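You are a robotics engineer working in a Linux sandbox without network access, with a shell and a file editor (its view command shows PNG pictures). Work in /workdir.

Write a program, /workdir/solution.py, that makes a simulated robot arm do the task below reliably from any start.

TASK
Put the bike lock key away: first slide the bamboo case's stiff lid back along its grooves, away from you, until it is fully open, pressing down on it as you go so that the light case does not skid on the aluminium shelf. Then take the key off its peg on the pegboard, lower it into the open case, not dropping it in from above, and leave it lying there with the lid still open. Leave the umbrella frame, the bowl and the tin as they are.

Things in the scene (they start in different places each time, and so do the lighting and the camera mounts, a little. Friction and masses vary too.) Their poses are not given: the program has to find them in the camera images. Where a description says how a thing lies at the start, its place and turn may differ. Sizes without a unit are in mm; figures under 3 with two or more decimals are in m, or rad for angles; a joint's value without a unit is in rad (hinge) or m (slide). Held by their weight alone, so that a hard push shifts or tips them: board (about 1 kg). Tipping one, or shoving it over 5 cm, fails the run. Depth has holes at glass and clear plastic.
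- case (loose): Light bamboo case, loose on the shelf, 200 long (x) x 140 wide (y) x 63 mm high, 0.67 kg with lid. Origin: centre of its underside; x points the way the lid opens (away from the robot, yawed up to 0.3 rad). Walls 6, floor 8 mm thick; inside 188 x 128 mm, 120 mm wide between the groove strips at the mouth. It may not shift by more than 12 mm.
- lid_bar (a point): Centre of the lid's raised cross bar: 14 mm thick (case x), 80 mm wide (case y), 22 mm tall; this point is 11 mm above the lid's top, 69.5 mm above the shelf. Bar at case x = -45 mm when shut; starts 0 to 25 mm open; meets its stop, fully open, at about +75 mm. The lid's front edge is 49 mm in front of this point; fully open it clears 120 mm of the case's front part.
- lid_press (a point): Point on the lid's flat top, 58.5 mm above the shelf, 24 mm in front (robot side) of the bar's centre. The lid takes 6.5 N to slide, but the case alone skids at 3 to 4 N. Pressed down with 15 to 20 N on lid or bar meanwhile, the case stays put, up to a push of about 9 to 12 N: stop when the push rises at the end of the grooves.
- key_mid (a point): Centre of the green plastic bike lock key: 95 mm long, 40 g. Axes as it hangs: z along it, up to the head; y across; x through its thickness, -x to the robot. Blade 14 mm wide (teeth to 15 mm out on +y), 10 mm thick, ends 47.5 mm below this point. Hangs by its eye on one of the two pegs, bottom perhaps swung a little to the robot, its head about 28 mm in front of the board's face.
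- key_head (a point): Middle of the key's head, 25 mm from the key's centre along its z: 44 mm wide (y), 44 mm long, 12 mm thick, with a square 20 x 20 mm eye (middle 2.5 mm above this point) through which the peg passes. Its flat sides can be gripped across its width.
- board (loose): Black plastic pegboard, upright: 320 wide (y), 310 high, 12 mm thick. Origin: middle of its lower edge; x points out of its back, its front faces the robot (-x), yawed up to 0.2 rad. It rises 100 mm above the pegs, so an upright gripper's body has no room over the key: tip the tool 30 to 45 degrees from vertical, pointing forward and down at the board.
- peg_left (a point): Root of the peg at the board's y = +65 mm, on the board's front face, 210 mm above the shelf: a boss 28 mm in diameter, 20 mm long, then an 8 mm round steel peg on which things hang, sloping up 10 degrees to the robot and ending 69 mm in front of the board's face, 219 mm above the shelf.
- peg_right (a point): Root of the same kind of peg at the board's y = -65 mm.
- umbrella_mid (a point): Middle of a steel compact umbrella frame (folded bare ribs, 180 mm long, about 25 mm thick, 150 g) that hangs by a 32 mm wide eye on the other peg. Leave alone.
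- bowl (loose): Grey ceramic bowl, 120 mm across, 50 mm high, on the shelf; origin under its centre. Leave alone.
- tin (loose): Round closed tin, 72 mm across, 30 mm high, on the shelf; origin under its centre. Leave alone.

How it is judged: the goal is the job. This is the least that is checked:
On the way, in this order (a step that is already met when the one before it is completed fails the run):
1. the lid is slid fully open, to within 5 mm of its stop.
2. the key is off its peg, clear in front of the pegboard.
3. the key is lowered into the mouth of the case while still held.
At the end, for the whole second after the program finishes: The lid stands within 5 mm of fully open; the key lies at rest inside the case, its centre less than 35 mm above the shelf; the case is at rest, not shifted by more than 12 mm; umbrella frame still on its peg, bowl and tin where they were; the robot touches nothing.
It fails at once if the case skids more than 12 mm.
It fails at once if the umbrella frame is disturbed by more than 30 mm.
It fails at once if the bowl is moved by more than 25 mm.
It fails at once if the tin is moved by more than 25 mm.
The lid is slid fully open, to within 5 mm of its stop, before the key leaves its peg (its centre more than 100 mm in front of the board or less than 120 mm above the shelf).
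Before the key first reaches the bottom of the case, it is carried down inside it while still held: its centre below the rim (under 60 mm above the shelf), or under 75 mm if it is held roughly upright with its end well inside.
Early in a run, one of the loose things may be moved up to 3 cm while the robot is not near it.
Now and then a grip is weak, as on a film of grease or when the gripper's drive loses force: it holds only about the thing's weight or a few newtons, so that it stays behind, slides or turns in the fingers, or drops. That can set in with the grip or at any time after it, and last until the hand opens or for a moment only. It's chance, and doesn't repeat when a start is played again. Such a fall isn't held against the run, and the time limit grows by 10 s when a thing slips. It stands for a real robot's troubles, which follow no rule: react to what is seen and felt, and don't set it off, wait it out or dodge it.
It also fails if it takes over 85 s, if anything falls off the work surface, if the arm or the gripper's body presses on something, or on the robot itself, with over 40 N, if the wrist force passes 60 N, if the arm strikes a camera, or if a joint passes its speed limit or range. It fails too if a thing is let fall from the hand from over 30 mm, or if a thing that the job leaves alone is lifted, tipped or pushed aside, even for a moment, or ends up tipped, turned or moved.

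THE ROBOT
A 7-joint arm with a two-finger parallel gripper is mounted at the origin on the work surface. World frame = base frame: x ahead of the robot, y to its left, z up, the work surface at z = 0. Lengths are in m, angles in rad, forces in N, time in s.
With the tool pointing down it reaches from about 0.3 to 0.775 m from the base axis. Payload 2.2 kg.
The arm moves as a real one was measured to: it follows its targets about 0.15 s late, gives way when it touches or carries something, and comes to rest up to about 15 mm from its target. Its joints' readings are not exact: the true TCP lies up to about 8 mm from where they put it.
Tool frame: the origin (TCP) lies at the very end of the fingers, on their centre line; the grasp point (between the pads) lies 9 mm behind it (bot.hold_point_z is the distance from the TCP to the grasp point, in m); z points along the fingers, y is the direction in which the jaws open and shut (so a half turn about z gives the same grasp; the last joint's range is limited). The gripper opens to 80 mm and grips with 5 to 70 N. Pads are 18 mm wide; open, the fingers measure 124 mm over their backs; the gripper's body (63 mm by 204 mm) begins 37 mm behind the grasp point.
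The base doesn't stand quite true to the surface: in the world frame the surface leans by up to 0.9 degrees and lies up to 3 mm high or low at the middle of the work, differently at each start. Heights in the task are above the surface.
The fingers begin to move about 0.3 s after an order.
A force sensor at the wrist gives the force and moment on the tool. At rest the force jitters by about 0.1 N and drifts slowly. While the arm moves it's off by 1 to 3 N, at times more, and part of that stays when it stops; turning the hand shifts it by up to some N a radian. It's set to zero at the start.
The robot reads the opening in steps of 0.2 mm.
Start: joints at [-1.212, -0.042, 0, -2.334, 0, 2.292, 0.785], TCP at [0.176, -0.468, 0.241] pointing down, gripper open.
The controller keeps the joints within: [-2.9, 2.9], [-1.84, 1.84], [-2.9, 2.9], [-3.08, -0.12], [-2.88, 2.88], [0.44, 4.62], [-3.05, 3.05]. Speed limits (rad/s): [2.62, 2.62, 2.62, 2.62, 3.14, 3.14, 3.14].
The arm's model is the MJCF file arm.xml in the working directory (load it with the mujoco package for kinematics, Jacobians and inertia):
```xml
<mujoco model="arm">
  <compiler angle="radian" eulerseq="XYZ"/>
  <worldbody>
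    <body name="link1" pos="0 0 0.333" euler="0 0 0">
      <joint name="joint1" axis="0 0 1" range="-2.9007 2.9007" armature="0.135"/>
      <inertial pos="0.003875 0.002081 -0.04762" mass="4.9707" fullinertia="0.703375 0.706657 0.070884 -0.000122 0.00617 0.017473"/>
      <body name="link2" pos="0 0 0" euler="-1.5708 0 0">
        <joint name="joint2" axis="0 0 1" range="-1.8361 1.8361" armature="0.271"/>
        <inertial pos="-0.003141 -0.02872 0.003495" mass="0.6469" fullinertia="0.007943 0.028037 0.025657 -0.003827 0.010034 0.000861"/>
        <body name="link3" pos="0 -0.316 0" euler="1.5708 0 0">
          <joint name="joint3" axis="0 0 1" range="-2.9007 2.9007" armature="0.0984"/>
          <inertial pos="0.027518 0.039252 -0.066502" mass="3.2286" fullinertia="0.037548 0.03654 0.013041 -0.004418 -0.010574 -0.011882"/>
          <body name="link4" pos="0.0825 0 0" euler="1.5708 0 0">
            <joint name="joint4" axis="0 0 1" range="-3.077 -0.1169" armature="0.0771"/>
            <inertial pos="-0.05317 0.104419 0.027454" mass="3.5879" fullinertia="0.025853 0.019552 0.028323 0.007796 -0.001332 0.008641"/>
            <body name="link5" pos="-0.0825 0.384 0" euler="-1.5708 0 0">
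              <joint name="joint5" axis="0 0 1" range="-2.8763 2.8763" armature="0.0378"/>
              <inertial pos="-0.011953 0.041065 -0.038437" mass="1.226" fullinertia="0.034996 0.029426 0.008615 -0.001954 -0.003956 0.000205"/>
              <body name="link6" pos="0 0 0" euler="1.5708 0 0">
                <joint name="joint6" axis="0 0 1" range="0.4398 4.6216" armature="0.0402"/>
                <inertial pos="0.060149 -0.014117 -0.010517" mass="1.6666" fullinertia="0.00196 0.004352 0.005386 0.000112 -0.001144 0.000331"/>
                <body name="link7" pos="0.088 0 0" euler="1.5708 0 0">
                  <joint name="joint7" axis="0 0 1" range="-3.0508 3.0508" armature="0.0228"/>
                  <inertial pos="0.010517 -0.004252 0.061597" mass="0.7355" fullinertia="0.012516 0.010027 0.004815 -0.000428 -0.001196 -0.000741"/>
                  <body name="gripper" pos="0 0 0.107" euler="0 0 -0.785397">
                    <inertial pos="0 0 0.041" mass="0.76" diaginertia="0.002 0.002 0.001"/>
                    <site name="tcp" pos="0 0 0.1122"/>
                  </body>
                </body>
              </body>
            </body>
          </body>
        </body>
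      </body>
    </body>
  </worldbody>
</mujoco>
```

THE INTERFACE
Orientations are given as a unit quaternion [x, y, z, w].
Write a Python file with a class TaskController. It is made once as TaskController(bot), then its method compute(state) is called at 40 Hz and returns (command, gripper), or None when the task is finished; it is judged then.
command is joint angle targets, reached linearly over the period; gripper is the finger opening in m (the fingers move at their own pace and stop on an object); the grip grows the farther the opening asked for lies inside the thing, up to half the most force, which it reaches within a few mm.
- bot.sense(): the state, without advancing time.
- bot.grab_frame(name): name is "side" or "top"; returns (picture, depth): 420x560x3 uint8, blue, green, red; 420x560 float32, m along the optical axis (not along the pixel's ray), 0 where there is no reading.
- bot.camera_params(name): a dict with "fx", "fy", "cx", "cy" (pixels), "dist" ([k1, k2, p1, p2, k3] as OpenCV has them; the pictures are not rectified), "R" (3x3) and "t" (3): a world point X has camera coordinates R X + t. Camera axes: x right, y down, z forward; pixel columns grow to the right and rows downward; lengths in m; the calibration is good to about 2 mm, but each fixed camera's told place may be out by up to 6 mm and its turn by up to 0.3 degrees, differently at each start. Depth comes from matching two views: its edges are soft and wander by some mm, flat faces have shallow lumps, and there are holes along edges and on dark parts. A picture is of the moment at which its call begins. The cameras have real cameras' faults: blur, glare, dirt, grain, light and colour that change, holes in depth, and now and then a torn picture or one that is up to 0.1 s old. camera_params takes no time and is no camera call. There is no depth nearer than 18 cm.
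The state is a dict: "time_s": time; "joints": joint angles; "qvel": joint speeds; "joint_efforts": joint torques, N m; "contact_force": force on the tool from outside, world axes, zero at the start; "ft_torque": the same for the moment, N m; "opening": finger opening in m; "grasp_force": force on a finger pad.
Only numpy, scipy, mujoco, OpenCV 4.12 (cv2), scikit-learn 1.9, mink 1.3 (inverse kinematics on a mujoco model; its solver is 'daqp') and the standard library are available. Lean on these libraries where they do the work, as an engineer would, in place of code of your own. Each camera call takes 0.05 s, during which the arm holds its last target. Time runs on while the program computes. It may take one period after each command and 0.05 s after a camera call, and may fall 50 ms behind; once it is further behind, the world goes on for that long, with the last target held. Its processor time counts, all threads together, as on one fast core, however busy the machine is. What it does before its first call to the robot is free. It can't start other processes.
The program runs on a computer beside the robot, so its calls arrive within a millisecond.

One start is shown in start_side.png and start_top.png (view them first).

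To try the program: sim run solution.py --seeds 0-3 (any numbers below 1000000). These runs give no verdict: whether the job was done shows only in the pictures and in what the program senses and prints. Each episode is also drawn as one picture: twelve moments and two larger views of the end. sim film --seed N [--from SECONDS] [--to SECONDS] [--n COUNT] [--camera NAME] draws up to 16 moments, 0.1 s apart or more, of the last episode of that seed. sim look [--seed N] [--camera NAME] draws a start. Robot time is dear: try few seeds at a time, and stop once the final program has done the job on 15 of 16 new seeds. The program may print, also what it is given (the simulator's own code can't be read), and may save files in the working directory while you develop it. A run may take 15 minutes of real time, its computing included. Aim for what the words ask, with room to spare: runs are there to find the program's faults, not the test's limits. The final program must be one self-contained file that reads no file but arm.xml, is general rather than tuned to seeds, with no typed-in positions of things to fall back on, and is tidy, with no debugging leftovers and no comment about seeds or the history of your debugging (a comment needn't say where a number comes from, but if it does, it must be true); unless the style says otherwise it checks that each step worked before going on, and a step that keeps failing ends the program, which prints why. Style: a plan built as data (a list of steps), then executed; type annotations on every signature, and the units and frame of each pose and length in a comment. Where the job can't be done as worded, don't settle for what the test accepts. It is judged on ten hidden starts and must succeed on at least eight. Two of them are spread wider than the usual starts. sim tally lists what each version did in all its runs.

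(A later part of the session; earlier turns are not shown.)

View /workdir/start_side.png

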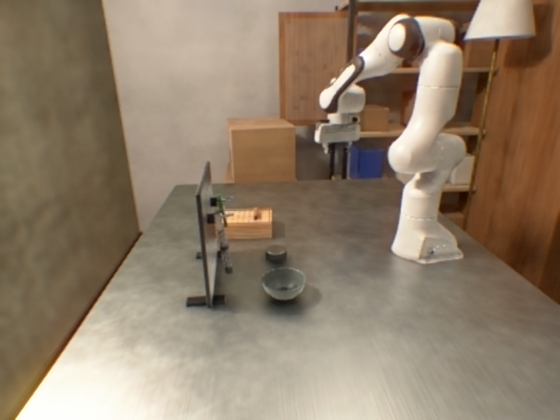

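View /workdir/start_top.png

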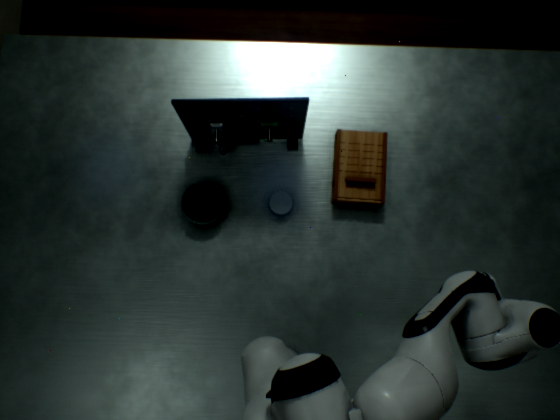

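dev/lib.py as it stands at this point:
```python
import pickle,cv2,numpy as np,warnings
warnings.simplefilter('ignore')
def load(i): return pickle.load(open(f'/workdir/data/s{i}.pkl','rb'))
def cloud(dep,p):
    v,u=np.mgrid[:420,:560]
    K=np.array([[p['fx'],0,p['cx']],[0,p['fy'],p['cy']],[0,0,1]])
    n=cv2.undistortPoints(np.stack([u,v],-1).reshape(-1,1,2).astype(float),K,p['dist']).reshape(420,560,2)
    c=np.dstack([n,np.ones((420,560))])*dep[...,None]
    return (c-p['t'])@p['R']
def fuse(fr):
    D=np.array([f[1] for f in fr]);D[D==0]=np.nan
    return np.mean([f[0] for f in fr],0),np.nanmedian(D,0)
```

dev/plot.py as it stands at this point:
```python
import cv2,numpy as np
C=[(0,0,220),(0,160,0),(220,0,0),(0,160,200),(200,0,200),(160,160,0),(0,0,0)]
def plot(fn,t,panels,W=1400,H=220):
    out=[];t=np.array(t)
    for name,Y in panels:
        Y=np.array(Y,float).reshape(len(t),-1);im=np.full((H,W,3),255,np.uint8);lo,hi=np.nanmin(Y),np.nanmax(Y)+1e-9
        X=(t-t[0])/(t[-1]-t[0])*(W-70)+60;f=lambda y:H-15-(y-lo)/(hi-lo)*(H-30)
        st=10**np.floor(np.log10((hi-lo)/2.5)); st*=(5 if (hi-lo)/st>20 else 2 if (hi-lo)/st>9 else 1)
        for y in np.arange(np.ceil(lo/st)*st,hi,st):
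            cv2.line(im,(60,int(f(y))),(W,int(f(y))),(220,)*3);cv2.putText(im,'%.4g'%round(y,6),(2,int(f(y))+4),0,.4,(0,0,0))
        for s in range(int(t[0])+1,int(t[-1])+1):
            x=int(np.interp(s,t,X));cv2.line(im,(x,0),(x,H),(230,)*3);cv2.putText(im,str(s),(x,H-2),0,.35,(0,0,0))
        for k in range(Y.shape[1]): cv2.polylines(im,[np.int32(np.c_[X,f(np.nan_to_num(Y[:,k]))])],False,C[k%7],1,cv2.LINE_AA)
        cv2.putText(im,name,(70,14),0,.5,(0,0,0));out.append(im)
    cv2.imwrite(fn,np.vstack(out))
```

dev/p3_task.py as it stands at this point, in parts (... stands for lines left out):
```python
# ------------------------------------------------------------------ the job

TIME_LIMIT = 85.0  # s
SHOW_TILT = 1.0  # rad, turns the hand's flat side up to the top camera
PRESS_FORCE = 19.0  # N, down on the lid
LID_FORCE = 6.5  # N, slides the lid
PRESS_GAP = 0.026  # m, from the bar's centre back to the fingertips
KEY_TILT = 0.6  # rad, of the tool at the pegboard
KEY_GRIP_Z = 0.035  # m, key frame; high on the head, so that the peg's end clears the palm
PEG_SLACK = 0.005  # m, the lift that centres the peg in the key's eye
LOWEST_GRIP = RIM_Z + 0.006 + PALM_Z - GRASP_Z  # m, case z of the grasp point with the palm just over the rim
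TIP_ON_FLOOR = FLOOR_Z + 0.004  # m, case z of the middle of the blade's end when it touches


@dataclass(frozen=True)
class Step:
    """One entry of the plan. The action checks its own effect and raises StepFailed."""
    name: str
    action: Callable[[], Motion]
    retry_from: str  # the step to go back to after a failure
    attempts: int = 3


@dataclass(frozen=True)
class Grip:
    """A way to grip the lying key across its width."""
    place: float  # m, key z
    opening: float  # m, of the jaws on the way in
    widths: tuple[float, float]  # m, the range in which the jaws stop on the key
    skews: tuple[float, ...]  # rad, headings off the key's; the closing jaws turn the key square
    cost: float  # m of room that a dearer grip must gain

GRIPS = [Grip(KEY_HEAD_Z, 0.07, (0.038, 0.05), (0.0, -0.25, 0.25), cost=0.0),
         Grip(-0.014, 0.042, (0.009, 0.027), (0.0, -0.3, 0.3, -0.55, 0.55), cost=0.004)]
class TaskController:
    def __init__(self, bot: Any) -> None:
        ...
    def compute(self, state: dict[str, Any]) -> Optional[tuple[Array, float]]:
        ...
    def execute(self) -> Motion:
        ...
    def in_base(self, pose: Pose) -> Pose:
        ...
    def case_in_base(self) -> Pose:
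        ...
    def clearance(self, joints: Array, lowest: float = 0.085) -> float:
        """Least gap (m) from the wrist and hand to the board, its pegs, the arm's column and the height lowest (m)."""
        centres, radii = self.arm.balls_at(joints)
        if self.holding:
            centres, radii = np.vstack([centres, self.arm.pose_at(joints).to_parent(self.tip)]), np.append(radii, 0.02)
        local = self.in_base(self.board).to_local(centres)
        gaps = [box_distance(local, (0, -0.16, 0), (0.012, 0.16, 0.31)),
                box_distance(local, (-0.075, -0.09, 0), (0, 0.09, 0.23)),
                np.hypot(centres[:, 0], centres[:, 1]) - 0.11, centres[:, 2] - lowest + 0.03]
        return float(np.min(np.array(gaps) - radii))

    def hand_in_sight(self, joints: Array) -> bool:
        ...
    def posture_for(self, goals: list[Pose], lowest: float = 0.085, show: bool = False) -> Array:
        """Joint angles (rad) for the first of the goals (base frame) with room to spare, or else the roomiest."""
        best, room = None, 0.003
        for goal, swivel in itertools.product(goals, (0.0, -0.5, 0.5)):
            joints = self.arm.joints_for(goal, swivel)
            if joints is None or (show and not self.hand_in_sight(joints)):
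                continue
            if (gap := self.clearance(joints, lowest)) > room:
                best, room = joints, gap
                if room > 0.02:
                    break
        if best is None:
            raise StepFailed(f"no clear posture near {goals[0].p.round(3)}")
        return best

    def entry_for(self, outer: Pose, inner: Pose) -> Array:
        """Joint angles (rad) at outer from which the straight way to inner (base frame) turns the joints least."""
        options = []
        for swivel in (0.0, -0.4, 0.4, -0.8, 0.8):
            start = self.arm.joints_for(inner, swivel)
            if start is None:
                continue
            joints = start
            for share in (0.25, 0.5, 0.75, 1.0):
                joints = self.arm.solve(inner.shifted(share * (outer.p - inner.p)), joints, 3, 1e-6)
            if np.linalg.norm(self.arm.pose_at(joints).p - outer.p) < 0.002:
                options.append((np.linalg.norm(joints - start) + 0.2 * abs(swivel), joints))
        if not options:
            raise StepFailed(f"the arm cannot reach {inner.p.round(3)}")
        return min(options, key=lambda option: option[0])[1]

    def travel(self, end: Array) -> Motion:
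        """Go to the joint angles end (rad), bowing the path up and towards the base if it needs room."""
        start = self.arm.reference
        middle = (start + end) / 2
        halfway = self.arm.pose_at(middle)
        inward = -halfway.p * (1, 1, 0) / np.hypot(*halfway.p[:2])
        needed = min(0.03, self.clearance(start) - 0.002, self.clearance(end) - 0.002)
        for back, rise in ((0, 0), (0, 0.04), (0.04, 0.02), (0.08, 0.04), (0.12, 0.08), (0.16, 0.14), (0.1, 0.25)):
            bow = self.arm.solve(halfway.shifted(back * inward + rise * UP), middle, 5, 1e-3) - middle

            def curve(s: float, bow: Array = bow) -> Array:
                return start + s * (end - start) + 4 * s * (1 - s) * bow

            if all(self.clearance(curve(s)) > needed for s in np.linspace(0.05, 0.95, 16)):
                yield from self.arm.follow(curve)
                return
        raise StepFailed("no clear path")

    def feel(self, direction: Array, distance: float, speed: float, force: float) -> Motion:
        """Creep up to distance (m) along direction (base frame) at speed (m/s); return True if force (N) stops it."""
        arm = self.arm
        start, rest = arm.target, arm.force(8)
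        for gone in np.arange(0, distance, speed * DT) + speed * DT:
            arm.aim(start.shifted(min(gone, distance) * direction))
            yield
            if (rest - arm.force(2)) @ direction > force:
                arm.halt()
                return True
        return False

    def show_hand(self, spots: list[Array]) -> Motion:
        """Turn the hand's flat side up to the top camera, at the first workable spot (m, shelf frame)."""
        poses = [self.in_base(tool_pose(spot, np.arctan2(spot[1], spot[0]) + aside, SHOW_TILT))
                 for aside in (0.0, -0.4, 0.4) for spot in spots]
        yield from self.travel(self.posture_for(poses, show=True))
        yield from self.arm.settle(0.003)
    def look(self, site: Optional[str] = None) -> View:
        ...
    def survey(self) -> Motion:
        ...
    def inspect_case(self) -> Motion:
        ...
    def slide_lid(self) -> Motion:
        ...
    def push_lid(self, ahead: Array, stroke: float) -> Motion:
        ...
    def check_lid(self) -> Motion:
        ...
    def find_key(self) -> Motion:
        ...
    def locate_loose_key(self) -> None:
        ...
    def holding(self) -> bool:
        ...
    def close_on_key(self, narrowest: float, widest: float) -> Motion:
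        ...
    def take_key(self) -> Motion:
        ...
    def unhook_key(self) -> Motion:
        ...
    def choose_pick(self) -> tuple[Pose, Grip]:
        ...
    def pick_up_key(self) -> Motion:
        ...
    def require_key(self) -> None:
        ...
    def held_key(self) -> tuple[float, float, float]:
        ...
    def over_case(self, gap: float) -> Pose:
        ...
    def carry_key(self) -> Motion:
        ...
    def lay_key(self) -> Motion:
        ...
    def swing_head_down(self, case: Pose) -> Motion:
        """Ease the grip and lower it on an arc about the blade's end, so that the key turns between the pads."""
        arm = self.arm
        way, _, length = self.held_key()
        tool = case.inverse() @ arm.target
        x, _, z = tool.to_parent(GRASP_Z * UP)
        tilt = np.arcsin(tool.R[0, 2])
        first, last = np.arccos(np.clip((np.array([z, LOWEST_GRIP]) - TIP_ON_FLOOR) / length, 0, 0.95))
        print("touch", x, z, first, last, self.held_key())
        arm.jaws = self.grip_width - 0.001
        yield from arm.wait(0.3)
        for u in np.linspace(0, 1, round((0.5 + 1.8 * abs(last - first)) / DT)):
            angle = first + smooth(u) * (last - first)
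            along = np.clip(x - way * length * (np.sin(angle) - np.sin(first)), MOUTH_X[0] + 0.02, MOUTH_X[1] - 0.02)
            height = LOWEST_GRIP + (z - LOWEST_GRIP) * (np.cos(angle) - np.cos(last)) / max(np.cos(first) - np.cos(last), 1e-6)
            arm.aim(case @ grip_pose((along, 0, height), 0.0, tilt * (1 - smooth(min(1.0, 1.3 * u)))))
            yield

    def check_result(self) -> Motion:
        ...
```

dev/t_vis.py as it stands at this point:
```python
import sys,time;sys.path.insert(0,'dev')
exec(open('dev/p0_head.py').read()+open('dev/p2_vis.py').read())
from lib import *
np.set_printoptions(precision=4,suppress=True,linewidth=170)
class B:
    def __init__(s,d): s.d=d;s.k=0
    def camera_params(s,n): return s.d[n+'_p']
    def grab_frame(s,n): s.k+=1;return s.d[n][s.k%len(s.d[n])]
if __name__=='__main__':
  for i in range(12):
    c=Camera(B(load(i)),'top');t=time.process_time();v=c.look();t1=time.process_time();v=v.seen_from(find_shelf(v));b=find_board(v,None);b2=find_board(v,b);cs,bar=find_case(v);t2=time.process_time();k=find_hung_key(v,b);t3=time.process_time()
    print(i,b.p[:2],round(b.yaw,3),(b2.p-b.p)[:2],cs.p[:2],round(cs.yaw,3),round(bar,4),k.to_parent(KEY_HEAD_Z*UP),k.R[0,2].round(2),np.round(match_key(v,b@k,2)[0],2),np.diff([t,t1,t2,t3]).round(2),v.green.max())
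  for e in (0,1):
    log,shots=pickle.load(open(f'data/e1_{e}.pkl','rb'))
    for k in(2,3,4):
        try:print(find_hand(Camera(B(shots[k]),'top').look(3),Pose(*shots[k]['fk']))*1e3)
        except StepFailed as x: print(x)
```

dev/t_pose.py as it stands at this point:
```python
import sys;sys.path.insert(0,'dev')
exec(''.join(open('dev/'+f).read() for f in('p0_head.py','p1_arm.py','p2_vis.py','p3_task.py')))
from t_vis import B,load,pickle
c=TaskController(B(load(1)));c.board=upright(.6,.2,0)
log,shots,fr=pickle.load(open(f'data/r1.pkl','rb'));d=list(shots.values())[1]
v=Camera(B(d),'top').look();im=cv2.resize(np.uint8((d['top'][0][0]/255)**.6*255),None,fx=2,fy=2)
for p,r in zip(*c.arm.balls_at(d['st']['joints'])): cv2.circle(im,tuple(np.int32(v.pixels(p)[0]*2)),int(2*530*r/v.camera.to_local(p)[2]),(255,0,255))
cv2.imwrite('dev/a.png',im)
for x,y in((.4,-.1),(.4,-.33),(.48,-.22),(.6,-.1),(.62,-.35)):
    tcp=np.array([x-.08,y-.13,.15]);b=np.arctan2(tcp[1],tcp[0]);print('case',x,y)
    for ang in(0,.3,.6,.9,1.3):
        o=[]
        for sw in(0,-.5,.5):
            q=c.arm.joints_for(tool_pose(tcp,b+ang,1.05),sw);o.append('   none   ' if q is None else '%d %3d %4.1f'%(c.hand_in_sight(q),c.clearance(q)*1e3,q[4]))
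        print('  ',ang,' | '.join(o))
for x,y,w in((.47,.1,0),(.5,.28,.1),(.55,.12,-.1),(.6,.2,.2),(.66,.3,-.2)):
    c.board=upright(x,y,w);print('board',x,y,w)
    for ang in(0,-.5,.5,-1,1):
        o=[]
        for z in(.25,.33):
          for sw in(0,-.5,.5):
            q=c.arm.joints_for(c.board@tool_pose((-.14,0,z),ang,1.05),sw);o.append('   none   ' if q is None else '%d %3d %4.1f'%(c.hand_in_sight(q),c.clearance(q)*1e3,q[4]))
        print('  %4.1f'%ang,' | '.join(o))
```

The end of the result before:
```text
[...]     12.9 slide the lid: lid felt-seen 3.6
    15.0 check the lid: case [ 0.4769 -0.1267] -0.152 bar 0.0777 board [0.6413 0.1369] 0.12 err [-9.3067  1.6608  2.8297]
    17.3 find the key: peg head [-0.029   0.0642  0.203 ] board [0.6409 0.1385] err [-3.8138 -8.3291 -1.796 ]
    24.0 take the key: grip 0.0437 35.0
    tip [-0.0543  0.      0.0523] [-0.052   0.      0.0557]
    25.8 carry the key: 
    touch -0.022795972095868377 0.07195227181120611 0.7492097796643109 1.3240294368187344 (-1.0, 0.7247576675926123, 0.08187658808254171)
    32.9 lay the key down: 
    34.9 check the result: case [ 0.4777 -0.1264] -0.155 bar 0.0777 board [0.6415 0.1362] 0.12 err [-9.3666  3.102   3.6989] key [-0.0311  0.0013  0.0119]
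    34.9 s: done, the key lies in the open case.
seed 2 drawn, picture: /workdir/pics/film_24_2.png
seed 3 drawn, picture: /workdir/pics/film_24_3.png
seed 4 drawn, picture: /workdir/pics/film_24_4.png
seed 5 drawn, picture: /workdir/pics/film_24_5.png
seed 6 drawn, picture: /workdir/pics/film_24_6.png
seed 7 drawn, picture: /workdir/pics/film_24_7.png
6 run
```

```bash
cd /workdir; cat > dev/pm.py <<'E'
import sys;sys.path.insert(0,'dev')
from lib import *;from plot import plot
from scipy.ndimage import uniform_filter1d as uf
ims=[]
for sd in sys.argv[2:]:
    log,shots,fr=pickle.load(open(f'data/r{sd}.pkl','rb'));row=[]
    for st in sys.argv[1].split(','):
        L=[l for l in log if l[5].startswith(st)]
        if not L: row.append(np.zeros((190,600,3),np.uint8));continue
        p,R=fr['board' if st=='take' else 'case'];t=[l[0]['time_s'] for l in L];F=uf(np.array([l[0]['contact_force'] for l in L])@R,4,axis=0)
        F=F-np.median(F[50:80],0)
        if st=='slide': F[:,2]/=3
        plot('dev/a.png',t,[(f'{sd} {st}',np.c_[F,[l[0]['grasp_force']/10 for l in L]])],W=600,H=190);row.append(cv2.imread('dev/a.png'))
    ims.append(np.hstack(row))
cv2.imwrite('dev/a.png',np.vstack(ims))
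E
python dev/pm.py slide,take,lay 2 4 5 6 7; sim film --seed 4 --from 21 --to 25 --n 8 --camera side
```

View /workdir/dev/a.png

```text
picture: /workdir/pics/part_0_4.png
```

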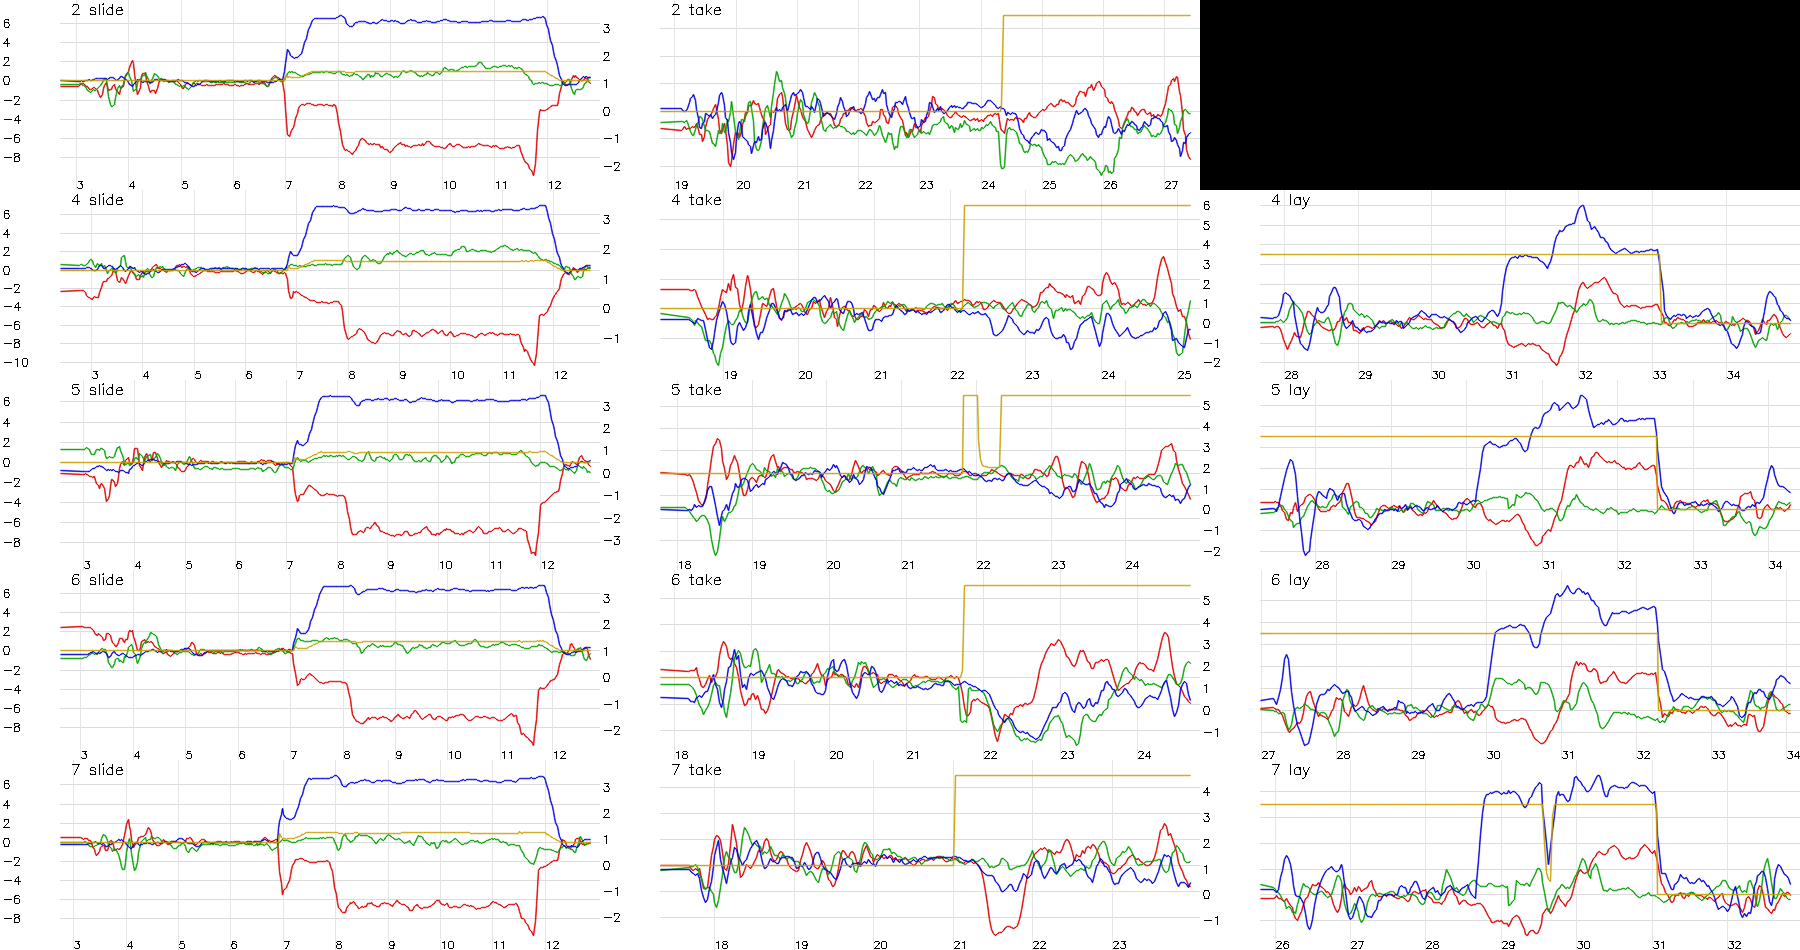

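```bash
cd /workdir; python - <<'E'
s=open('dev/p3_task.py').read()
a=s.index("    def travel(");b=s.index("    def feel(")
s=s[:a]+'''    def travel(self, end: Array) -> Motion:
        """Go to the joint angles end (rad) on a curve in joint space, bowed as far as it takes to have room."""
        start = self.arm.reference
        middle = (start + end) / 2
        halfway = self.arm.pose_at(middle)
        bearing = np.arctan2(halfway.p[1], halfway.p[0])
        heading = np.arctan2(halfway.R[0, 1], -halfway.R[1, 1])
        inward = turn("z", bearing) @ (-1.0, 0.0, 0.0)
        shares = np.linspace(0.04, 0.96, 20)
        needed = np.interp(shares, (0, 0.25, 0.75, 1), (min(0.025, self.clearance(start) - 0.004), 0.025,
                                                        0.025, min(0.025, self.clearance(end) - 0.004)))
        best, best_margin = None, -0.012
        for back, rise in ((0, 0), (0, 0.03), (0.04, 0.02), (0.08, 0.03), (0.12, 0.05), (0.16, 0.08), (0.2, 0.1), (0.1, 0.22)):
            via = halfway.shifted(back * inward + rise * UP)
            if back > 0.05:
                via = tool_pose(via.p, heading)
            bow = self.arm.solve(via, middle, 6, 1e-3) - middle

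            def curve(s: float, bow: Array = bow) -> Array:
                return np.clip(start + s * (end - start) + 4 * s * (1 - s) * bow, JOINT_LOW, JOINT_HIGH)

            margin = np.min([self.clearance(curve(s)) for s in shares] - needed)
            if margin > best_margin:
                best, best_margin = curve, margin
            if margin > 0:
                break
        if best is None:
            raise StepFailed("there is no clear path")
        yield from self.arm.follow(best)

'''+s[b:]
s=s.replace("centres[:, 1]) - 0.11,","centres[:, 1]) - 0.075,")
s=s.replace('''        arm.jaws = self.grip_width - 0.001
        yield from arm.wait(0.3)
''','').replace("Ease the grip and lower it on","Lower the grip on")
open('dev/p3_task.py','w').write(s)
E
cat > dev/t_path.py <<'E'
import sys,time;sys.path.insert(0,'dev')
exec(''.join(open('dev/'+f).read() for f in('p0_head.py','p1_arm.py','p2_vis.py','p3_task.py')))
from t_vis import B,load
np.set_printoptions(precision=2,suppress=True,linewidth=170)
c=TaskController(B(load(1)));rng=np.random.default_rng(0);a=c.arm
class Stop(Exception): pass
def go(g,hold=False):
    n=0;mc=1;me=0
    try:
        for _ in g:
            a.state.update(joints=a.reference,opening=.044 if hold else .07,grasp_force=35 if hold else 0);n+=1;a.forces.append(np.zeros(3))
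            if n%4==0: mc=min(mc,c.clearance(a.reference,-1))
    except Stop: pass
    return n*DT,mc
def stop(*a): raise Stop
c.look=stop;fails=0;T=[]
for i in range(120):
    while True:
        c.board=upright(rng.uniform(.46,.69),rng.uniform(.07,.32),rng.uniform(-.25,.25));c.case=upright(rng.uniform(.38,.62),rng.uniform(-.35,-.09),rng.uniform(-.35,.35))
        if c.board.p[1]-.16-c.case.p[1]>.14: break
    a.state={};a.sense(dict(joints=np.array([-1.212,-.042,0,-2.334,0,2.292,.785]),qvel=np.zeros(7),contact_force=np.zeros(3),opening=.08,grasp_force=0));c.key_place='peg';R=[];y=rng.choice([-1,1])*.065
    try:
        st='insp';R.append(go(c.inspect_case()))
        st='lid';R.append(go(c.travel(c.posture_for([c.case@tool_pose((-.06,0,.1))]))))
        st='slide';R.append(go(a.line(c.case@tool_pose((.05,0,.06)),.2)));go(a.line(c.case@tool_pose((.05,0,.12)),.2))
        st='insp2';R.append(go(c.inspect_case()))
        st='find';R.append(go(c.find_key()))
        g=c.board@grip_pose((-.027,y,.213),0,KEY_TILT);out=c.board.R@PEG_OUT
        st='pre';R.append(go(c.travel(c.entry_for(g.shifted(.075*out+.025*UP),g))));q0=a.reference
        go(a.line(g,.055));e=np.linalg.norm(a.target.p-g.p);q1=a.reference;go(a.line(g.shifted(.064*out),.035));G=g.shifted(.064*out-.04*c.board.R[:,0]);go(a.line(G,.07));e2=np.linalg.norm(a.target.p-G.p)
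        c.tip=np.array([-.055,0,.052]);a.state.update(opening=.044,grasp_force=35)
        st='carry';R.append(go(c.travel(c.posture_for([c.case@tool_pose((-.034,0,.175))])),True))
        R=np.array(R);T.append(R[:,0])
        if R[:,1].min()<.012 or max(e,e2)>.001 or abs(q1-q0).max()>.8: print(i,c.board.p[:2],round(c.board.yaw,2),y,c.case.p[:2],R[:,1]*1e3,round(e*1e3,1),round(e2*1e3,1),abs(q1-q0).max().round(2))
    except StepFailed as x: print(i,'FAIL',st,x,c.board.p[:2],round(c.board.yaw,2),y,c.case.p[:2]);fails+=1
print(fails,np.mean(T,0),np.max(T,0))
E
time python dev/t_path.py
```

```text
39 [0.55 0.09] -0.01 -0.065 [ 0.48 -0.24] [147.13 117.8   35.65  38.34  56.1   16.42  36.85] 6.2 0.0 1.36
65 [0.48 0.21] -0.15 -0.065 [ 0.4  -0.15] [128.   128.09  60.57  61.92  35.06  16.16   1.62] 0.0 0.0 0.37
68 FAIL carry there is no clear path [0.54 0.15] 0.02 -0.065 [ 0.53 -0.19]
72 FAIL carry there is no clear path [0.5  0.12] -0.03 -0.065 [ 0.5 -0.3]
78 [0.54 0.13] -0.11 -0.065 [ 0.6  -0.24] [203.94  49.96  45.12  68.5   37.34  12.    14.37] 0.0 0.0 0.89
94 [0.46 0.25] -0.05 -0.065 [ 0.5 -0.3] [190.02 190.28 198.62 190.02  30.59  16.42   6.38] 0.0 0.0 0.37
97 [0.49 0.2 ] -0.05 -0.065 [ 0.57 -0.23] [221.89 118.69  98.26 117.12  48.34  16.41   5.89] 0.0 0.0 0.43
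104 [0.52 0.16] 0.22 -0.065 [ 0.46 -0.24] [129.83 130.04 118.98 120.62  58.74  16.43  35.44] 8.6 0.0 1.15
114 [0.6  0.19] -0.16 -0.065 [ 0.59 -0.12] [212.83  64.75  11.58  16.48  27.15  16.41  26.16] 0.0 0.0 0.26
2 [2.3  1.7  0.58 2.12 4.31 1.78 3.47] [ 2.43  1.78  0.58  2.18 10.23  8.4   7.65]

real	0m20.642s
user	0m20.977s
sys	0m0.172s
```

```bash
cd /workdir; sed -i 's/a.sense(dict/a.sense(dict/; s/ or abs(q1-q0).max()>.8: print(i,/ or abs(q1-q0).max()>.8 or R[:,0].max()>5: print(i,R[4:,0],qs,q0,/; s/st=.pre.;/qs=a.reference;st="pre";/; s/y,c.case.p\[:2\]);fails/y,c.case.p[:2],a.reference,c.clearance(a.reference));fails/' dev/t_path.py; python dev/t_path.py; sed -i 's/KEY_TILT = 0.6 /KEY_TILT = 0.54 /' dev/p3_task.py; python dev/t_path.py | tail -1
```

```text
1 [9.45 2.73 3.98] [ 2.1  -0.42 -1.26 -3.04  0.45  4.04  0.23] [ 1.1  -0.11 -0.3  -2.49 -0.99  2.51  2.54] [0.47 0.25] -0.16 0.065 [ 0.59 -0.21] [231.14 136.76 137.62 170.    26.17  16.41  24.86] 0.0 0.0 0.21
5 [8.8  2.   4.58] [ 0.7   0.02 -0.   -2.87 -0.    3.9   0.79] [ 0.91 -0.22 -0.3  -2.61 -1.07  2.58  2.49] [0.52 0.29] -0.22 -0.065 [ 0.46 -0.31] [163.78 164.02 266.63 163.78  25.61  16.41  25.58] 0.0 0.0 0.24
7 [8.1  1.93 3.73] [ 0.59 -0.03 -0.   -2.95 -0.    3.92  0.79] [ 1.09 -0.02 -0.42 -2.41 -0.98  2.61  2.42] [0.53 0.24] -0.15 0.065 [ 0.61 -0.26] [233.74 158.18 158.91 185.77  27.04  16.41  27.18] 0.0 0.0 0.23
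8 [7.53 1.6  3.55] [ 0.58  0.14 -0.   -2.68  0.    3.83  0.79] [ 1.09  0.2  -0.45 -2.18 -0.77  2.73  2.14] [0.6 0.3] -0.03 0.065 [ 0.61 -0.22] [233.73 222.52 205.65 211.47  33.88  16.41  26.59] 0.0 0.0 0.22
13 [7.5  1.73 4.8 ] [ 0.48  0.14 -0.   -2.69  0.    3.83  0.79] [ 0.53 -0.02 -0.19 -2.43 -1.01  2.77  2.25] [0.63 0.22] -0.24 -0.065 [ 0.55 -0.35] [233.73 259.66 233.26 242.58  23.56  16.41  27.27] 0.0 0.0 0.24
14 [7.68 1.9  4.15] [ 0.65  0.14 -0.   -2.7   0.    3.83  0.79] [ 0.98 -0.05 -0.43 -2.44 -1.01  2.64  2.39] [0.58 0.3 ] -0.22 -0.065 [ 0.58 -0.33] [233.76 277.83 295.93 277.58  24.56  16.41  28.63] 0.0 0.0 0.24
19 [7.95 1.3  4.93] [ 0.41 -0.08 -0.   -3.03 -0.    3.94  0.79] [ 0.15 -0.25 -0.04 -2.75 -1.02  3.05  1.9 ] [0.55 0.18] -0.01 -0.065 [ 0.61 -0.15] [206.54  30.38  16.89  33.94  36.52  16.4   24.7 ] 0.0 0.0 0.31
20 [2.78 1.65 5.03] [ 0.59 -0.04 -0.   -2.97 -0.    3.93  0.79] [ 0.81 -0.08 -0.18 -2.51 -1.05  2.84  2.18] [0.52 0.29] 0.19 0.065 [ 0.5  -0.26] [174.07 174.32 219.64 174.07  26.21  16.42  26.95] 0.0 0.0 0.26
23 [7.98 1.6  4.8 ] [ 0.62  0.04 -0.   -2.84 -0.    3.89  0.79] [ 0.52 -0.13 -0.11 -2.58 -1.07  2.89  2.15] [0.55 0.3 ] 0.03 -0.065 [ 0.52 -0.3 ] [207.06 207.31 267.9  207.06  30.81  16.4   27.54] 0.0 0.0 0.27
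25 [7.9  1.7  4.53] [ 0.36  0.01 -0.   -2.89 -0.    3.9   0.79] [ 0.64  0.   -0.22 -2.41 -0.99  2.77  2.24] [0.6  0.15] -0.16 0.065 [ 0.54 -0.3 ] [226.5  167.19 128.66 130.6   36.11  16.41  27.33] 0.0 0.0 0.24
26 [8.28 1.75 3.1 ] [ 0.64  0.18 -0.   -2.63  0.    3.8   0.79] [ 1.11  0.29 -0.41 -2.04 -0.7   2.56  2.28] [0.6  0.31] -0.21 0.065 [ 0.5  -0.16] [131.93 132.15 183.05 131.93  32.77  16.41  26.26] 0.0 0.0 0.19
27 [10.23  1.95  4.15] [ 0.69 -0.09 -0.   -3.04  0.    3.95  0.79] [ 0.67 -0.39 -0.11 -2.79 -1.05  2.62  2.43] [0.47 0.25] -0.21 -0.065 [ 0.47 -0.12] [128.    94.38  67.97  71.16  18.21  16.41  20.5 ] 0.0 0.0 0.28
29 [7.9  1.7  4.17] [ 0.44  0.07 -0.   -2.81 -0.    3.87  0.79] [ 0.99  0.09 -0.49 -2.3  -0.89  2.73  2.23] [0.61 0.19] -0.17 0.065 [ 0.54 -0.27] [212.07 189.98 141.97 143.52  35.35  16.41  27.87] 0.0 0.0 0.24
31 [7.98 1.8  3.38] [ 0.66  0.13 -0.   -2.7   0.    3.83  0.79] [ 1.16  0.22 -0.43 -2.13 -0.76  2.58  2.31] [0.57 0.32] -0.16 0.065 [ 0.61 -0.14] [233.7  160.35 151.35 156.61  37.22  16.41  29.65] 0.0 0.0 0.2
36 [7.98 1.7  4.53] [ 0.56  0.19 -0.   -2.6   0.    3.79  0.79] [ 0.68  0.05 -0.25 -2.35 -0.96  2.75  2.23] [0.63 0.28] -0.18 -0.065 [ 0.55 -0.14] [173.63 173.87 119.88 120.97  39.37  16.41  24.01] 0.0 0.0 0.23
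39 [3.3  2.25 1.23] [ 1.72 -0.62 -1.32 -3.04  0.6   4.13  0.01] [-0.19 -0.3   0.4  -2.86  0.55  3.17  0.47] [0.55 0.09] -0.01 -0.065 [ 0.48 -0.24] [147.13 117.8   35.65  38.34  56.1   16.42  36.85] 6.2 0.0 1.36
40 [8.25 1.7  4.3 ] [ 0.69 -0.06 -0.   -3.   -0.    3.94  0.79] [ 0.87 -0.3  -0.41 -2.71 -1.22  2.81  2.24] [0.49 0.3 ] 0.09 -0.065 [ 0.58 -0.12] [197.41 125.05 114.9  120.68  29.2   16.4   28.06] 0.0 0.0 0.32
45 [8.25 1.93 4.3 ] [ 0.69  0.06 -0.   -2.81 -0.    3.88  0.79] [ 0.95 -0.16 -0.38 -2.56 -1.09  2.64  2.42] [0.54 0.31] -0.15 -0.065 [ 0.5  -0.34] [217.18 217.43 308.52 217.18  26.09  16.41  25.92] 0.0 0.0 0.25
52 [8.4  1.73 3.6 ] [ 0.54  0.13 -0.   -2.71  0.    3.84  0.79] [ 1.05  0.2  -0.44 -2.16 -0.78  2.64  2.26] [0.61 0.25] -0.21 0.065 [ 0.46 -0.21] [128.   128.22 183.62 128.    36.46  16.41  28.76] 0.0 0.0 0.21
53 [8.43 2.   4.15] [ 0.73  0.02 -0.   -2.88 -0.    3.9   0.79] [ 0.94 -0.23 -0.31 -2.62 -1.08  2.59  2.47] [0.5  0.31] -0.17 -0.065 [ 0.58 -0.14] [208.16 132.1  131.4  153.12  28.44  16.41  23.69] 0.0 0.0 0.25
56 [9.12 2.   4.58] [ 0.73  0.03 -0.   -2.87 -0.    3.89  0.79] [ 1.2   0.09 -0.37 -2.27 -0.86  2.49  2.48] [0.51 0.3 ] -0.2 0.065 [ 0.38 -0.27] [128.   128.18 201.31 128.    27.24  16.41  16.86] 0.0 0.0 0.18
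58 [8.2  1.88 4.33] [ 0.5  -0.05 -0.   -2.98 -0.    3.93  0.79] [ 1.03 -0.06 -0.45 -2.46 -1.03  2.66  2.37] [0.54 0.2 ] -0.14 0.065 [ 0.57 -0.31] [233.72 192.16 166.91 179.97  32.29  16.44  27.97] 0.0 0.0 0.25
59 [7.93 1.7  3.78] [ 0.54  0.14 -0.   -2.68  0.    3.83  0.79] [ 1.04  0.22 -0.44 -2.13 -0.76  2.64  2.23] [0.61 0.26] -0.2 0.065 [ 0.53 -0.24] [190.78 191.02 191.32 190.78  31.71  16.41  25.35] 0.0 0.0 0.21
61 [7.6  1.65 4.28] [ 0.5   0.13 -0.   -2.7   0.    3.83  0.79] [ 0.58 -0.02 -0.24 -2.45 -1.02  2.82  2.19] [0.62 0.24] -0.15 -0.065 [ 0.61 -0.18] [233.71 138.98 108.97 111.38  34.98  16.42  25.62] 0.0 0.0 0.25
63 [3.05 1.7  5.03] [ 0.63 -0.08 -0.   -3.02 -0.    3.94  0.79] [ 0.76 -0.12 -0.08 -2.56 -1.06  2.83  2.22] [0.5  0.29] 0.2 0.065 [ 0.39 -0.3 ] [128.   128.21 217.25 128.    28.38  16.41  27.02] 0.0 0.0 0.26
65 [3.88 8.4  3.03] [ 2.17 -0.83 -1.35 -3.04  0.69  4.26 -0.2 ] [ 0.93 -0.53 -0.53 -2.85 -1.28  2.56  2.39] [0.48 0.21] -0.15 -0.065 [ 0.4  -0.15] [128.   128.09  60.57  61.92  35.06  16.16   1.62] 0.0 0.0 0.37
68 FAIL carry there is no clear path [0.54 0.15] 0.02 -0.065 [ 0.53 -0.19] [ 2.51  0.46 -1.99 -2.8   1.54  3.03 -0.16] 0.03683454426940447
72 FAIL carry there is no clear path [0.5  0.12] -0.03 -0.065 [ 0.5 -0.3] [ 0.75 -0.29 -0.16 -2.87  1.7   3.52 -0.41] 0.03683454938045383
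76 [8.33 1.7  3.38] [ 0.6   0.16 -0.   -2.66  0.    3.82  0.79] [ 1.09  0.25 -0.43 -2.1  -0.74  2.62  2.24] [0.6  0.29] -0.17 0.065 [ 0.42 -0.32] [131.78 131.99 233.89 131.78  30.66  16.41  28.57] 0.0 0.0 0.2
77 [9.25 2.05 3.78] [ 0.7  -0.02 -0.   -2.94 -0.    3.92  0.79] [ 1.14  0.02 -0.34 -2.34 -0.9   2.48  2.52] [0.5  0.27] -0.24 0.065 [ 0.47 -0.23] [129.85 130.07 184.42 129.85  22.81  16.41  25.4 ] 0.0 0.0 0.19
78 [3.28 3.38 7.65] [ 1.78 -0.48 -1.28 -3.04  0.5   4.06  0.16] [ 2.64  0.42 -2.24 -2.85  0.72  3.1   0.63] [0.54 0.13] -0.11 -0.065 [ 0.6  -0.24] [203.94  49.96  45.12  68.5   37.34  12.    14.37] 0.0 0.0 0.89
79 [8.25 1.73 3.8 ] [ 0.51  0.12 -0.   -2.72  0.    3.84  0.79] [ 1.02  0.19 -0.45 -2.18 -0.79  2.66  2.25] [0.61 0.24] -0.21 0.065 [ 0.52 -0.16] [151.34 151.58  99.69 101.09  39.61  16.41  31.1 ] 0.0 0.0 0.21
84 [9.05 2.02 4.75] [ 0.72  0.06 -0.   -2.82 -0.    3.88  0.79] [ 0.94 -0.17 -0.31 -2.56 -1.04  2.56  2.5 ] [0.52 0.3 ] -0.24 -0.065 [ 0.42 -0.29] [128.   128.23 235.12 128.    29.34  16.41  26.31] 0.0 0.0 0.23
86 [7.65 1.68 4.12] [ 0.59  0.05 -0.   -2.83 -0.    3.88  0.79] [ 0.91  0.06 -0.27 -2.34 -0.95  2.76  2.21] [0.56 0.29] 0.05 0.065 [ 0.57 -0.3 ] [233.72 252.09 260.82 251.84  31.12  16.44  24.09] 0.0 0.0 0.23
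89 [7.68 1.7  4.28] [ 0.65  0.08 -0.   -2.79  0.    3.87  0.79] [ 0.58 -0.1  -0.11 -2.53 -1.05  2.82  2.22] [0.56 0.31] -0.02 -0.065 [ 0.61 -0.34] [233.81 304.92 306.47 304.67  29.76  16.41  27.68] 0.0 0.0 0.25
93 [8.1  1.85 4.38] [ 0.6  -0.04 -0.   -2.96 -0.    3.93  0.79] [ 1.14 -0.05 -0.46 -2.44 -1.02  2.67  2.36] [0.52 0.26] -0.03 0.065 [ 0.62 -0.24] [233.74 191.4  160.35 173.26  31.95  16.42  27.66] 0.0 0.0 0.25
94 [3.93 2.95 5.  ] [ 2.22 -0.75 -1.34 -3.04  0.67  4.21 -0.13] [ 1.   -0.51 -0.54 -2.84 -1.29  2.59  2.37] [0.46 0.25] -0.05 -0.065 [ 0.5 -0.3] [190.02 190.28 198.62 190.02  30.59  16.42   6.38] 0.0 0.0 0.37
97 [3.6  2.65 4.55] [ 2.12 -0.87 -1.35 -3.04  0.71  4.29 -0.24] [ 0.2  -0.43  0.06 -2.9  -0.97  2.96  2.01] [0.49 0.2 ] -0.05 -0.065 [ 0.57 -0.23] [221.89 118.69  98.26 117.12  48.34  16.41   5.89] 0.0 0.0 0.43
98 [7.45 1.65 4.05] [ 0.62  0.14 -0.   -2.69  0.    3.83  0.79] [ 0.7  -0.02 -0.24 -2.44 -1.01  2.81  2.19] [0.59 0.31] -0.04 -0.065 [ 0.62 -0.24] [233.75 236.49 236.3  247.25  27.09  16.42  28.18] 0.0 0.0 0.25
99 [3.68 2.3  5.03] [ 1.83 -0.35 -1.23 -3.04  0.38  4.01  0.32] [ 1.12 -0.19 -0.58 -2.58 -1.18  2.76  2.29] [0.52 0.21] 0.07 0.065 [ 0.43 -0.34] [155.21 155.48 226.05 155.21  41.43  16.4   26.23] 0.0 0.0 0.31
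104 [3.55 1.85 1.28] [ 1.91 -0.85 -1.35 -3.04  0.7   4.27 -0.22] [ 0.33 -0.31 -0.28 -2.88 -0.44  3.18  1.06] [0.52 0.16] 0.22 -0.065 [ 0.46 -0.24] [129.83 130.04 118.98 120.62  58.74  16.43  35.44] 8.6 0.0 1.15
108 [7.8  1.68 4.48] [ 0.61  0.05 -0.   -2.84 -0.    3.89  0.79] [ 0.49 -0.14 -0.06 -2.58 -1.06  2.85  2.2 ] [0.55 0.29] -0.03 -0.065 [ 0.59 -0.2 ] [232.73 180.5  169.92 178.87  28.3   16.45  27.52] 0.0 0.0 0.26
112 [8.12 1.93 4.  ] [ 0.62  0.11 -0.   -2.73  0.    3.85  0.79] [ 0.93 -0.09 -0.4  -2.48 -1.04  2.63  2.42] [0.57 0.28] -0.25 -0.065 [ 0.54 -0.15] [168.41 152.77 130.83 133.13  26.29  16.41  28.39] 0.0 0.0 0.24
114 [7.5  1.6  4.35] [ 0.43  0.06 -0.   -2.82 -0.    3.88  0.79] [ 0.38 -0.11 -0.15 -2.55 -1.06  2.88  2.15] [0.6  0.19] -0.16 -0.065 [ 0.59 -0.12] [212.83  64.75  11.58  16.48  27.15  16.41  26.16] 0.0 0.0 0.26
119 [8.35 1.83 4.45] [ 0.6   0.11 -0.   -2.74  0.    3.85  0.79] [ 0.97 -0.08 -0.5  -2.48 -1.06  2.71  2.33] [0.58 0.28] -0.16 -0.065 [ 0.49 -0.2 ] [140.46 140.69 173.03 140.46  33.17  16.41  28.76] 0.0 0.0 0.27
2 [2.3  1.7  0.58 2.12 4.31 1.78 3.47] [ 2.43  1.78  0.58  2.18 10.23  8.4   7.65]
0 [2.3  1.7  0.58 2.12 4.34 1.63 2.93] [ 2.43  1.78  0.58  2.18 10.23  3.25  4.73]
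```

```bash
cd /workdir; python - <<'E'
s=open('dev/p3_task.py').read()
a=s.index("        middle = (start + end) / 2");b=s.index("        shares = np.linspace(0.04")
s=s[:a]+s[b:]
a=s.index("        for back, rise in");b=s.index("            def curve(")
s=s[:a]+"        for bow in BOWS:\n"+s[b:]
s=s.replace('''

@dataclass(frozen=True)
class Step:''','''# Detours (rad, per joint) for the middle of a path, smallest first: they lift the hand or draw it in.
BOWS = sorted((np.array([0, shoulder, 0, elbow, 0, wrist, 0]) for shoulder, elbow, wrist in itertools.product(
    (0, -0.08, -0.18, -0.3, -0.45, -0.65), (0, -0.15, -0.3, 0.25), (0, -0.35, -0.7))),
    key=lambda bow: np.linalg.norm(bow * (1, 1, 1, 1, 1, 0.4, 1)))


@dataclass(frozen=True)
class Step:''',1)
s=s.replace("(show and not self.hand_in_sight(joints))","(show and (abs(joints[2]) > 0.8 or not self.hand_in_sight(joints)))")
s=s.replace("np.linalg.norm(joints - start) + 0.2 * abs(swivel)","np.linalg.norm(joints - start) + 0.3 * np.hypot(joints[2], joints[4])")
open('dev/p3_task.py','w').write(s)
E
time python dev/t_path.py
```

```text
1 FAIL carry there is no clear path [0.47 0.25] -0.16 0.065 [ 0.59 -0.21] [ 0.67 -0.1   0.16 -2.55 -0.9   2.58  2.52] 0.03667293020799137
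56 FAIL carry there is no clear path [0.51 0.3 ] -0.2 0.065 [ 0.38 -0.27] [ 0.78  0.1   0.08 -2.3  -0.86  2.49  2.53] 0.03667293053276055
72 [2.85 1.3  2.25] [ 1.3  -0.26 -0.68 -3.04  0.26  3.87  0.51] [ 0.19 -0.49 -0.17 -2.96 -0.74  2.98  1.54] [0.5  0.12] -0.03 -0.065 [ 0.5 -0.3] [193.29 120.72  81.08  88.49  27.95  16.35  -8.23] 0.0 0.0 0.38
77 FAIL carry there is no clear path [0.5  0.27] -0.24 0.065 [ 0.47 -0.23] [ 0.72  0.04  0.12 -2.38 -0.87  2.5   2.55] 0.03667293048755993
97 [3.23 1.5  3.48] [ 0.68 -0.08 -0.   -2.91 -0.    3.83  0.79] [ 0.67 -0.46 -0.41 -2.85 -1.09  2.76  2.06] [0.49 0.2 ] -0.05 -0.065 [ 0.57 -0.23] [221.89 118.69  98.26 117.12  33.67  16.35   7.69] 0.0 0.0 0.36
111 FAIL carry there is no clear path [0.46 0.21] -0.15 0.065 [ 0.56 -0.23] [ 0.57 -0.2   0.19 -2.66 -0.9   2.64  2.47] 0.03667292984038514
113 FAIL carry there is no clear path [0.46 0.23] -0.1 0.065 [ 0.53 -0.28] [ 0.6  -0.2   0.18 -2.67 -0.91  2.66  2.45] 0.03667292982407322
114 [2.1  1.38 2.1 ] [ 0.43  0.06 -0.   -2.82 -0.    3.88  0.79] [ 0.23 -0.11  0.02 -2.56 -0.83  2.87  1.95] [0.6  0.19] -0.16 -0.065 [ 0.59 -0.12] [212.83  64.75  11.58  16.48  28.43  16.39  33.42] 0.0 0.0 0.26
5 [2.3  1.7  0.58 2.12 2.71 1.31 2.38] [2.43 1.78 0.58 2.18 4.35 1.85 3.78]

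real	0m20.660s
user	0m21.098s
sys	0m0.116s
```

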